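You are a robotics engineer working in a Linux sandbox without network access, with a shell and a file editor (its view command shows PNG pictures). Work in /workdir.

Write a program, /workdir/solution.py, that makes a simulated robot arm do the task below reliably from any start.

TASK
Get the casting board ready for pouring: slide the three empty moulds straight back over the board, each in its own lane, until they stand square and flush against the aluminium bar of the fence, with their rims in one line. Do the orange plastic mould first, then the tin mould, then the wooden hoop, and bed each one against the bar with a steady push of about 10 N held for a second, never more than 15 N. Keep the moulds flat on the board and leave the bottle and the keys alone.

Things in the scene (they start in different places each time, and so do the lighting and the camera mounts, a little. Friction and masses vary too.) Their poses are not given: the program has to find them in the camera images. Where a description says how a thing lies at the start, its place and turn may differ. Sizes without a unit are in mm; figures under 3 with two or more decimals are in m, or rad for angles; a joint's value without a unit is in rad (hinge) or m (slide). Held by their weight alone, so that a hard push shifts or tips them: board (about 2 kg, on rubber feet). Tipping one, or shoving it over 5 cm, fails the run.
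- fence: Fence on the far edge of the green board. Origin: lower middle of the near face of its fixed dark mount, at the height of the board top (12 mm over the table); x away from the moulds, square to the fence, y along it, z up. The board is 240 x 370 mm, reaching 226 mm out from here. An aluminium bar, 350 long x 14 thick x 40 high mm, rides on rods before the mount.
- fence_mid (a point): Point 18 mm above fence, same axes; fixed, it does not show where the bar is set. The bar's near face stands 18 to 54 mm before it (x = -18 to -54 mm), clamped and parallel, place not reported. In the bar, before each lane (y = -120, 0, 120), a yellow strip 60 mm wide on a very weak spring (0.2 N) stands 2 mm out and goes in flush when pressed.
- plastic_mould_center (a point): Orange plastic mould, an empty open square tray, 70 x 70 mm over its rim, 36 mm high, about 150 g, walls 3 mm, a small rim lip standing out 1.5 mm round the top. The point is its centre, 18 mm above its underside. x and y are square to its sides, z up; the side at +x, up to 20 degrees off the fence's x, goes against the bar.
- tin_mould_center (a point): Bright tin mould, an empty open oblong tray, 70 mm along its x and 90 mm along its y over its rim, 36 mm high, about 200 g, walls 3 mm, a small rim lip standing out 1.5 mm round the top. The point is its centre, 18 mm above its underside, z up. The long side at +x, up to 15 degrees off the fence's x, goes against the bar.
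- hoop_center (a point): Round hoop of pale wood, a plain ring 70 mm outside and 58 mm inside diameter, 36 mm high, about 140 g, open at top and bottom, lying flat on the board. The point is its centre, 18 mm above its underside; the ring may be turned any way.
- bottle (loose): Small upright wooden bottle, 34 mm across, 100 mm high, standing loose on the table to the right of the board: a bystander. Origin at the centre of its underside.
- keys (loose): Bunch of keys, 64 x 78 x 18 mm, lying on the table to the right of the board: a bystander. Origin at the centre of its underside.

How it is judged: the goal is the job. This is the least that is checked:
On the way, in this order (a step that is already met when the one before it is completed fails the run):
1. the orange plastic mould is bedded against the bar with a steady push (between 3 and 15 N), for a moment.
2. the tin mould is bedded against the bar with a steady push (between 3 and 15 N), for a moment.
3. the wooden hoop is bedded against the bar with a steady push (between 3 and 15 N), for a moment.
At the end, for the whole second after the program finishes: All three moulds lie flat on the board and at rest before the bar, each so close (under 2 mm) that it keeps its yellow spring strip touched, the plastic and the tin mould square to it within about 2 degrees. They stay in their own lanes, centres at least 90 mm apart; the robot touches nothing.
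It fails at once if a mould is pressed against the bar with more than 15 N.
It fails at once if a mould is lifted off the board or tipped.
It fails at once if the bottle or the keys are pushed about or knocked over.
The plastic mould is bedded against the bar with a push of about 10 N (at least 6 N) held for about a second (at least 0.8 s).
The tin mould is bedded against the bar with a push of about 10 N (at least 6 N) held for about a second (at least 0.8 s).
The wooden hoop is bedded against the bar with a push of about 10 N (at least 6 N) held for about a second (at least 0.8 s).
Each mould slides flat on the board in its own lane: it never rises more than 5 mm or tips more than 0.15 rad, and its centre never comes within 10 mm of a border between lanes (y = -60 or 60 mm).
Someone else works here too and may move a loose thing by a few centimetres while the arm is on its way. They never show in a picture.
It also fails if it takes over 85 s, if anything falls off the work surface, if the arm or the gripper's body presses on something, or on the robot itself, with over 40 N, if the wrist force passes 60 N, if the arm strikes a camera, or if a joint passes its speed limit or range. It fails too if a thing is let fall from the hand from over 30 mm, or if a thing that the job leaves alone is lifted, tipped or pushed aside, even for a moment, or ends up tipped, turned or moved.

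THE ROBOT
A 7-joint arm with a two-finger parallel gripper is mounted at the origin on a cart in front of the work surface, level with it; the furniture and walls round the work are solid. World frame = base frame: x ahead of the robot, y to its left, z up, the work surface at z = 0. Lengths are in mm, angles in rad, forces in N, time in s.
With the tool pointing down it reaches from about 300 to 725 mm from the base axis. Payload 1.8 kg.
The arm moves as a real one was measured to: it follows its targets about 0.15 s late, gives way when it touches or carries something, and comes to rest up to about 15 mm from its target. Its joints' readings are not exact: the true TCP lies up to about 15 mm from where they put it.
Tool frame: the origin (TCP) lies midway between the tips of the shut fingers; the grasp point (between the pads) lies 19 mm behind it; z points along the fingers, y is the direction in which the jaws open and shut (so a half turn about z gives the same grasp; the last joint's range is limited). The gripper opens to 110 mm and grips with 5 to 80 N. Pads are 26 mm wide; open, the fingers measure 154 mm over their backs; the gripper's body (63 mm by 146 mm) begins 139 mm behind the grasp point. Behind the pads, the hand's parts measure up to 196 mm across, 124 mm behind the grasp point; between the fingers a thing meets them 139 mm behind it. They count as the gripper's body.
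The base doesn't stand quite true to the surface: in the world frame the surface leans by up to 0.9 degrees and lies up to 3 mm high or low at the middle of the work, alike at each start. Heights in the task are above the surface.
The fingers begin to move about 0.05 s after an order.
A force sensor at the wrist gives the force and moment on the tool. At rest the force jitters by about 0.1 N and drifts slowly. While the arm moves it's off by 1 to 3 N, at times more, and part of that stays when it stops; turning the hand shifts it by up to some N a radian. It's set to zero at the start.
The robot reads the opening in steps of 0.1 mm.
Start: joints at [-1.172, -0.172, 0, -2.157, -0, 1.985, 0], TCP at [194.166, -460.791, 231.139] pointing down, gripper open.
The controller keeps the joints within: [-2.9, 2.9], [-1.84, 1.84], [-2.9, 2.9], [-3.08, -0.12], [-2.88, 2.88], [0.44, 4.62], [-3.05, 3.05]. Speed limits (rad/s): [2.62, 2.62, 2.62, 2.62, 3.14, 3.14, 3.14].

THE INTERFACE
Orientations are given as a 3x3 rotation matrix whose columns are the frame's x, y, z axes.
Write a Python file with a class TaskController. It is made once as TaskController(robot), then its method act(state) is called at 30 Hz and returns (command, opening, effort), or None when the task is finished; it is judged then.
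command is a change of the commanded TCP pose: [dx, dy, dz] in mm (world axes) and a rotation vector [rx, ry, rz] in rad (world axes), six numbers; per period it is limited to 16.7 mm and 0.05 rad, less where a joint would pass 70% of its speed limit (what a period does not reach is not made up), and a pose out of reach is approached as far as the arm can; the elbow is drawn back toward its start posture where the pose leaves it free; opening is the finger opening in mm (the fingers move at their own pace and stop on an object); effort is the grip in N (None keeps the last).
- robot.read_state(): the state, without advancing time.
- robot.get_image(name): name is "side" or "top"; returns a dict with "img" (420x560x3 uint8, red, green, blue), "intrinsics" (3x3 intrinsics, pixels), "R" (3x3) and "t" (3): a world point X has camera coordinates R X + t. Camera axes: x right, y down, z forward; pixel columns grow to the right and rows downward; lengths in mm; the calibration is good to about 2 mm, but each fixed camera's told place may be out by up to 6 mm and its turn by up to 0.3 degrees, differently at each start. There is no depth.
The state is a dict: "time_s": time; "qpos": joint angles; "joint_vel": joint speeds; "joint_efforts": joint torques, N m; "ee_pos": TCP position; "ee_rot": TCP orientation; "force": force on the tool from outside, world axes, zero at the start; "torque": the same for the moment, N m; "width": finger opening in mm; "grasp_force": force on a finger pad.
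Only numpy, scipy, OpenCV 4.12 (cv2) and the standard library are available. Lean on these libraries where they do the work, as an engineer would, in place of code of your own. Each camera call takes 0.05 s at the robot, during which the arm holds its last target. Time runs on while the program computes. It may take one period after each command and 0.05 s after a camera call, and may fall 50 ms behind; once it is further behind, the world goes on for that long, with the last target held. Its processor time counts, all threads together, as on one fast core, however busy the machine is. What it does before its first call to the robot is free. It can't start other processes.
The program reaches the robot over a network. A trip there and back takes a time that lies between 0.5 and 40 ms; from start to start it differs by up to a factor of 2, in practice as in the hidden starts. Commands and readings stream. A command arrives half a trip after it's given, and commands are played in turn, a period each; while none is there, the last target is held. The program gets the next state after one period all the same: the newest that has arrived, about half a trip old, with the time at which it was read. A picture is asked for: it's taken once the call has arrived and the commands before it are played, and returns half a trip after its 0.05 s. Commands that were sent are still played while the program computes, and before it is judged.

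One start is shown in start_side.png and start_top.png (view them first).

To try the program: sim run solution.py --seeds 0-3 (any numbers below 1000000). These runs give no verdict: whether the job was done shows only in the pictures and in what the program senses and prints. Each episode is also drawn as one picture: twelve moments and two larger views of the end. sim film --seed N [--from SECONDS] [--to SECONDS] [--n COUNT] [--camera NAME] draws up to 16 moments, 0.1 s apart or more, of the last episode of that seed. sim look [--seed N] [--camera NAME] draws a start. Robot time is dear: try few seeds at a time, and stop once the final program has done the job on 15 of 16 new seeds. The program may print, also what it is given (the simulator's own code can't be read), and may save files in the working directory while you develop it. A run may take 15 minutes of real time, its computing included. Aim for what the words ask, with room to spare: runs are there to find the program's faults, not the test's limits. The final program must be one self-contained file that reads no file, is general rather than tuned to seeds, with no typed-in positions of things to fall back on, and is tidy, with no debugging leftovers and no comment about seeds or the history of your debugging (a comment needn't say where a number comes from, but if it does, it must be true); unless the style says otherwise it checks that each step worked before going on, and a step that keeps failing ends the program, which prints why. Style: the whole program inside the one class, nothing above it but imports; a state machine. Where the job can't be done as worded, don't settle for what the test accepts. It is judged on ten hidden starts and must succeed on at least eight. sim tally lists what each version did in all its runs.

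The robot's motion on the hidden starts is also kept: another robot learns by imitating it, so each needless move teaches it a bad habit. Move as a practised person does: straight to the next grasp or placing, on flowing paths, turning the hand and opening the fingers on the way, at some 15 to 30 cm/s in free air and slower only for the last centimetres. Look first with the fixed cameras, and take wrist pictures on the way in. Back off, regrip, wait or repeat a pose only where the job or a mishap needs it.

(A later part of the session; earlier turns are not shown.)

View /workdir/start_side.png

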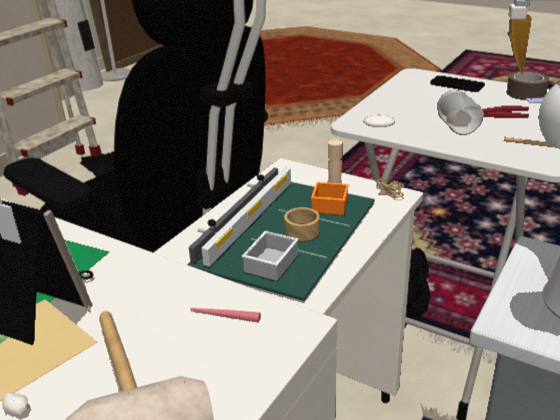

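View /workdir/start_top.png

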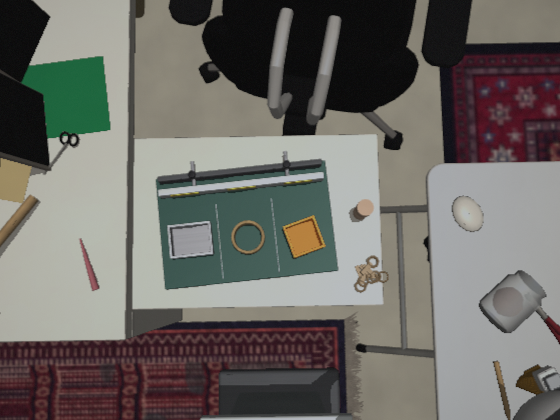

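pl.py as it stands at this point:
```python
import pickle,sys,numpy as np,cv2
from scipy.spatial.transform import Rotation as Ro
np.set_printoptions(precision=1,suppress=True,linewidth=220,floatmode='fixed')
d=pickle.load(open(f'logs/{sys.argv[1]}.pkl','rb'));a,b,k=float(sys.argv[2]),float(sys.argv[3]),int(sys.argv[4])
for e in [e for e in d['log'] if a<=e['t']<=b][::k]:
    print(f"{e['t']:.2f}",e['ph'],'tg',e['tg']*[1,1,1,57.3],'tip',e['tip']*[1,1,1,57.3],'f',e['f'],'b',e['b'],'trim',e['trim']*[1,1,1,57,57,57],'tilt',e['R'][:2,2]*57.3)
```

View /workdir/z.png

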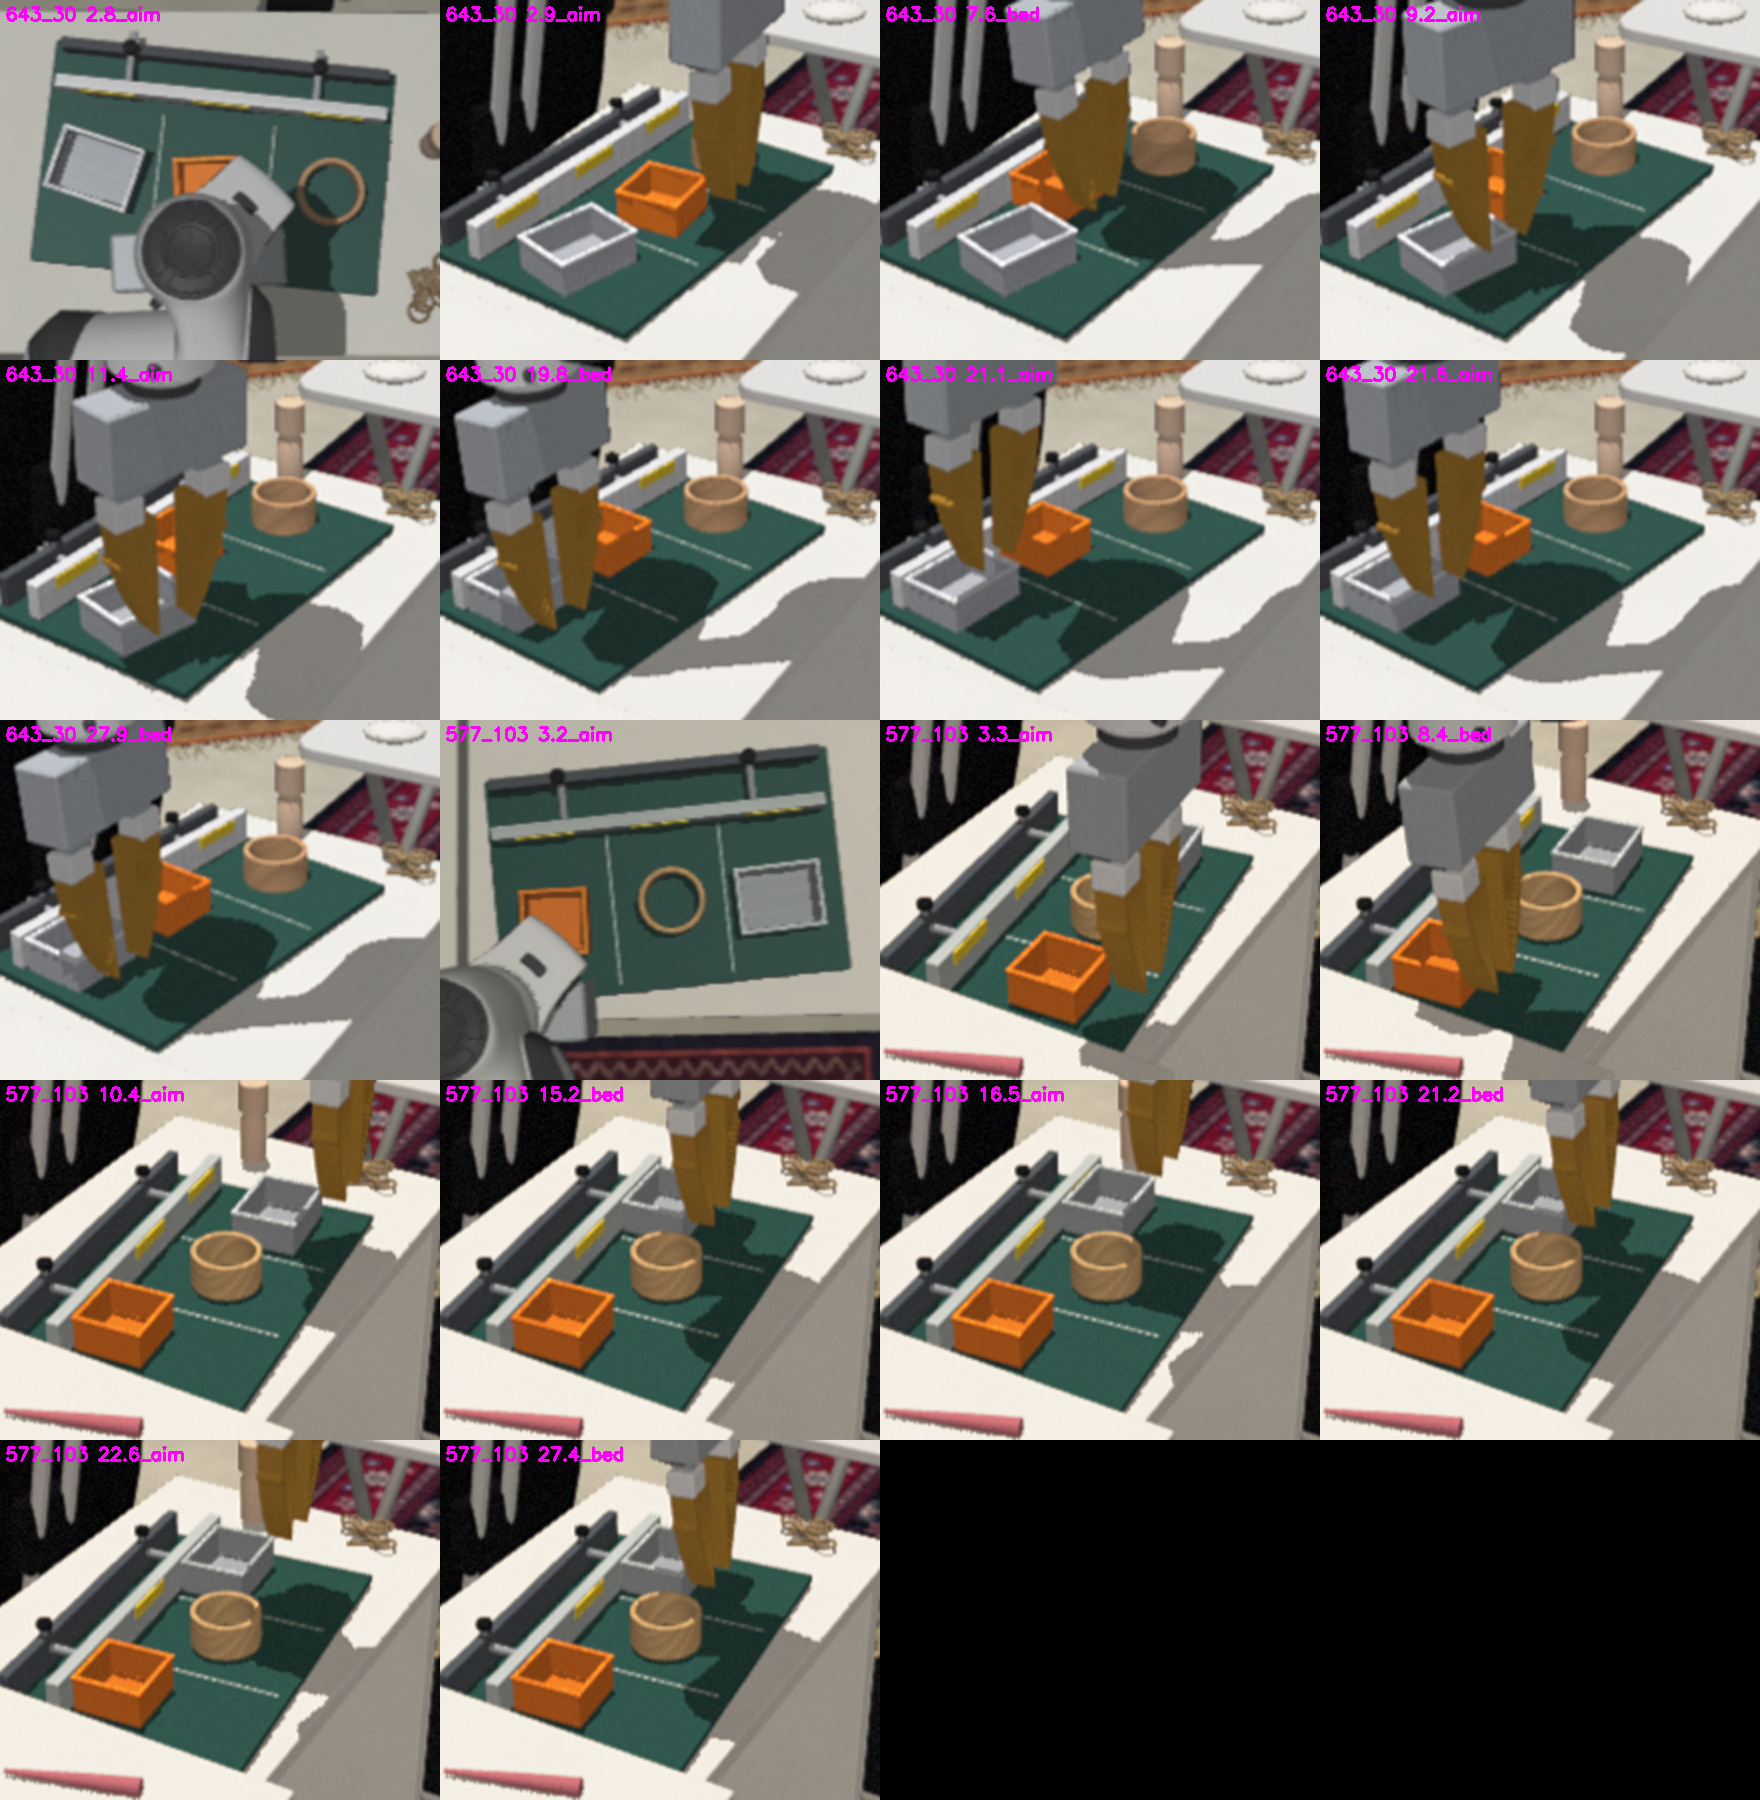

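```bash
cd /workdir; python3 pl.py 643_30 9.2 20 8 | cut -c1-150; python3 - <<'E'
import pickle,numpy as np
d=pickle.load(open('logs/577_103.pkl','rb'))
T=np.array([e['t'] for e in d['log']])
for p in d['pics'][2:]:
    t=p[3]['time_s'];i=np.searchsorted(T,t-1e-6);print(p[0],T[i-2:i+3],t)
E
```

```text
9.20 _slide tg [-148.2  124.4   74.5  -12.5] tip [-148.1  127.7   82.8  -10.9] f [-2.2 -0.0 -0.3] b [-2.2 -0.0 -0.3] trim [ 8.0  0.7  1.3  0.5 -1.5 -0
9.52 _slide tg [-148.6  129.9   55.0  -12.5] tip [-147.3  123.8   71.4  -12.2] f [-2.0 -1.0  0.1] b [-1.7 -0.5 -0.6] trim [ 7.8  0.5  1.0  0.2 -1.2 -1
9.78 _slide tg [-147.9  135.9   31.7  -12.5] tip [-150.0  132.6   50.8  -12.5] f [-2.0 -0.2  0.2] b [-1.6 -1.0  0.2] trim [ 7.9  0.8 -0.7 -0.0 -1.1 -1
10.05 _slide tg [-132.8  135.7   17.1  -12.5] tip [-148.6  136.6   23.5  -12.6] f [-4.5  0.4  4.6] b [-1.9 -0.9  0.3] trim [ 8.8  0.7 -0.9 -0.2 -1.1 -
10.32 _slide tg [-143.3  135.0   17.0  -12.5] tip [-142.1  136.7   22.7  -12.9] f [-11.5  -4.8  16.5] b [-2.0 -0.9  0.2] trim [12.8  0.5 -3.1 -0.3 -1.
10.58 _travel tg [-153.3  135.0   17.2  -12.5] tip [-143.1  136.6   22.7  -12.6] f [-4.3 -2.7 14.0] b [-2.0 -0.9  0.2] trim [13.3 -0.4 -6.2 -0.4 -1.2 
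10.85 _travel tg [-168.7  135.5   48.7  -12.5] tip [-144.1  136.8   23.2  -12.4] f [ 2.1 -3.0  6.0] b [-2.0 -0.9  0.2] trim [10.5 -0.9 -7.8 -0.3 -1.1 
11.12 _travel tg [-150.2  139.4   64.6  -12.5] tip [-150.4  143.0   48.5  -11.9] f [-4.0 -1.5 -1.4] b [-2.0 -0.9  0.2] trim [ 8.2 -1.4 -6.1 -0.3 -1.0 
11.44 _slide tg [-149.0  148.8   40.3  -12.5] tip [-147.3  146.2   41.9  -12.7] f [-1.5 -2.0 -2.9] b [-1.5 -2.0 -2.0] trim [ 6.0 -1.2 -5.6 -0.3 -0.3 -
11.71 _slide tg [-144.6  139.0   20.0  -12.5] tip [-151.3  141.9   29.5  -12.9] f [-2.0 -0.6  0.7] b [-1.7 -1.0 -1.9] trim [ 6.7  0.7 -2.6  0.0 -0.2 -
11.97 _slide tg [-123.0  132.6   17.0  -10.7] tip [-142.4  132.3   16.7  -13.6] f [-2.0 -1.5 -1.2] b [-1.9 -0.9 -0.0] trim [ 8.1  2.4 -2.3  0.5 -0.3 -
12.24 _slide tg [-103.4  125.6   17.0   -3.8] tip [-116.3  129.0   16.2  -10.1] f [-3.8  0.3  0.3] b [-2.0 -0.9  0.2] trim [ 9.0  3.7 -1.9  0.8 -0.1  
12.51 _slide tg [-91.0 122.2  17.0   0.0] tip [-93.8 123.4  16.1  -3.1] f [-4.6  0.7 -0.2] b [-3.5 -0.8 -0.2] trim [ 8.1  3.9 -1.5  0.8  0.4  1.0] til
12.78 _slide tg [-86.8 122.2  17.0   0.0] tip [-85.9 122.0  15.4   0.1] f [-3.9 -1.2 -0.1] b [-4.3 -0.2  0.7] trim [ 5.6  4.2 -0.7  0.8  1.0  1.4] til
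13.04 _slide tg [-82.5 122.2  17.0   0.0] tip [-84.3 123.1  15.6   0.6] f [-3.3 -1.7 -0.1] b [-3.9 -1.2  0.4] trim [4.2 4.0 0.4 0.8 1.2 1.1] tilt [ 0.
13.31 _slide tg [-78.2 122.2  17.0   0.0] tip [-81.5 124.0  16.3   0.4] f [-4.6 -0.7 -0.7] b [-3.5 -1.6 -0.3] trim [4.2 3.1 1.0 0.8 1.3 0.8] tilt [-0.
13.57 _slide tg [-74.0 122.2  17.0   0.0] tip [-81.4 124.4  16.2   0.1] f [-6.5 -0.4 -0.8] b [-3.8 -1.1 -0.6] trim [6.0 1.7 1.5 0.7 1.1 0.6] tilt [-0.
13.84 _bed tg [-69.2 122.3  17.0   0.0] tip [-81.4 124.3  16.3  -0.0] f [-9.5 -0.0  0.0] b [-5.0 -0.6 -0.5] trim [8.5 0.9 2.1 0.7 0.8 0.6] tilt [-1.0 
14.11 _bed tg [-66.1 122.5  17.0   0.0] tip [-81.5 124.2  16.4  -0.0] f [-11.2   0.3   0.6] b [-5.0 -0.6 -0.5] trim [8.5 0.9 2.5 0.7 0.8 0.6] tilt [-1
14.38 _bed tg [-63.9 122.8  17.0   0.0] tip [-81.5 124.2  16.5  -0.0] f [-12.2  -0.1   0.7] b [-5.0 -0.6 -0.5] trim [8.5 0.9 2.8 0.7 0.8 0.6] tilt [-1
14.64 _bed tg [-62.2 122.9  17.0   0.0] tip [-81.6 124.2  16.6  -0.0] f [-13.0  -0.4   0.4] b [-5.0 -0.6 -0.5] trim [8.5 0.9 3.1 0.7 0.8 0.6] tilt [-2
14.91 _bed tg [-61.0 123.0  17.0   0.0] tip [-81.6 124.2  16.6  -0.0] f [-13.7  -0.2   0.4] b [-5.0 -0.6 -0.5] trim [8.5 0.9 3.4 0.7 0.8 0.6] tilt [-2
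15.18 _bed tg [-60.2 123.1  17.0   0.0] tip [-81.7 124.2  16.7  -0.0] f [-14.0  -0.1   0.6] b [-5.0 -0.6 -0.5] trim [8.5 0.9 3.6 0.7 0.8 0.6] tilt [-2
15.44 _bed tg [-59.6 123.2  17.0   0.0] tip [-81.7 124.2  16.7  -0.0] f [-14.3  -0.3   0.5] b [-5.0 -0.6 -0.5] trim [8.5 0.9 3.8 0.7 0.8 0.6] tilt [-2
15.71 _bed tg [-59.1 123.3  17.0   0.0] tip [-81.7 124.2  16.8  -0.0] f [-14.1  -0.2   0.4] b [-5.0 -0.6 -0.5] trim [8.5 0.9 3.9 0.7 0.8 0.6] tilt [-2
15.97 _bed tg [-57.7 123.5  17.0   0.0] tip [-78.8 124.1  16.8  -0.2] f [-13.4   0.3   0.0] b [-5.0 -0.6 -0.5] trim [8.5 0.9 4.1 0.7 0.8 0.6] tilt [-2
16.24 _bed tg [-56.5 123.6  17.0   0.0] tip [-77.5 124.1  16.7  -0.2] f [-13.2  -0.4  -0.2] b [-5.0 -0.6 -0.5] trim [8.5 0.9 4.3 0.7 0.8 0.6] tilt [-2
16.51 _bed tg [-55.4 123.6  17.0   0.0] tip [-76.2 124.1  16.8  -0.3] f [-13.2  -0.0  -0.3] b [-5.0 -0.6 -0.5] trim [8.5 0.9 4.4 0.7 0.8 0.6] tilt [-2
16.77 _bed tg [-54.3 123.8  17.0   0.0] tip [-75.3 124.1  16.8  -0.3] f [-13.4  -0.2  -0.5] b [-5.0 -0.6 -0.5] trim [8.5 0.9 4.6 0.7 0.8 0.6] tilt [-2
17.04 _bed tg [-53.0 123.8  17.0   0.0] tip [-74.1 124.1  16.8  -0.4] f [-13.3  -0.8  -0.2] b [-5.0 -0.6 -0.5] trim [8.5 0.9 4.7 0.7 0.8 0.6] tilt [-2
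17.31 _bed tg [-51.7 123.9  17.0   0.0] tip [-72.7 124.0  16.8  -0.4] f [-13.4  -0.6  -0.9] b [-5.0 -0.6 -0.5] trim [8.5 0.9 4.9 0.7 0.8 0.6] tilt [-2
17.57 _bed tg [-50.4 123.9  17.0   0.0] tip [-71.3 124.0  16.8  -0.5] f [-13.4  -0.6  -1.4] b [-5.0 -0.6 -0.5] trim [8.5 0.9 5.0 0.7 0.8 0.6] tilt [-2
17.84 _bed tg [-49.3 123.9  17.0   0.0] tip [-69.9 124.0  16.8  -0.5] f [-13.1  -0.2  -1.0] b [-5.0 -0.6 -0.5] trim [8.5 0.9 5.1 0.7 0.8 0.6] tilt [-2
18.11 _bed tg [-48.0 124.0  17.0   0.0] tip [-68.7 124.0  16.8  -0.6] f [-13.0  -0.4  -1.1] b [-5.0 -0.6 -0.5] trim [8.5 0.9 5.2 0.7 0.8 0.6] tilt [-2
18.38 _bed tg [-46.6 124.0  17.0   0.0] tip [-67.3 124.0  16.8  -0.6] f [-12.8  -0.5  -0.8] b [-5.0 -0.6 -0.5] trim [8.5 0.9 5.3 0.7 0.8 0.6] tilt [-2
18.64 _bed tg [-45.2 124.0  17.0   0.0] tip [-65.8 124.0  16.9  -0.6] f [-13.1  -0.5  -1.2] b [-5.0 -0.6 -0.5] trim [8.5 0.9 5.4 0.7 0.8 0.6] tilt [-2
18.91 _bed tg [-43.7 124.0  17.0   0.0] tip [-64.3 123.9  16.9  -0.7] f [-12.4  -0.7  -1.5] b [-5.0 -0.6 -0.5] trim [8.5 0.9 5.5 0.7 0.8 0.6] tilt [-2
19.18 _bed tg [-42.2 123.9  17.0   0.0] tip [-62.8 124.0  16.9  -0.7] f [-12.8  -0.4  -1.3] b [-5.0 -0.6 -0.5] trim [8.5 0.9 5.6 0.7 0.8 0.6] tilt [-2
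19.44 _bed tg [-40.7 123.9  17.0   0.0] tip [-61.2 123.9  16.9  -0.8] f [-12.8  -0.5  -1.8] b [-5.0 -0.6 -0.5] trim [8.5 0.9 5.7 0.7 0.8 0.6] tilt [-2
19.71 _bed tg [-39.1 124.0  17.0   0.0] tip [-59.7 123.9  17.0  -0.8] f [-12.8  -0.6  -1.2] b [-5.0 -0.6 -0.5] trim [8.5 0.9 5.8 0.7 0.8 0.6] tilt [-2
top [3.1417 3.175  3.3667 3.4    3.4333] 3.2333
side [3.1417 3.175  3.3667 3.4    3.4333] 3.2833
side [8.2667 8.3    8.3917 8.425  8.4583] 8.3583
side [10.2583 10.2917 10.3917 10.425  10.4583] 10.3583
side [15.1583 15.1917 15.2833 15.3167 15.35  ] 15.25
side [16.45   16.4833 16.575  16.6083 16.6417] 16.5417
side [21.1417 21.175  21.2667 21.3    21.3333] 21.2333
side [22.5333 22.5667 22.6583 22.6917 22.725 ] 22.625
side [27.325  27.3583 27.4583 27.4917 27.525 ] 27.425
```

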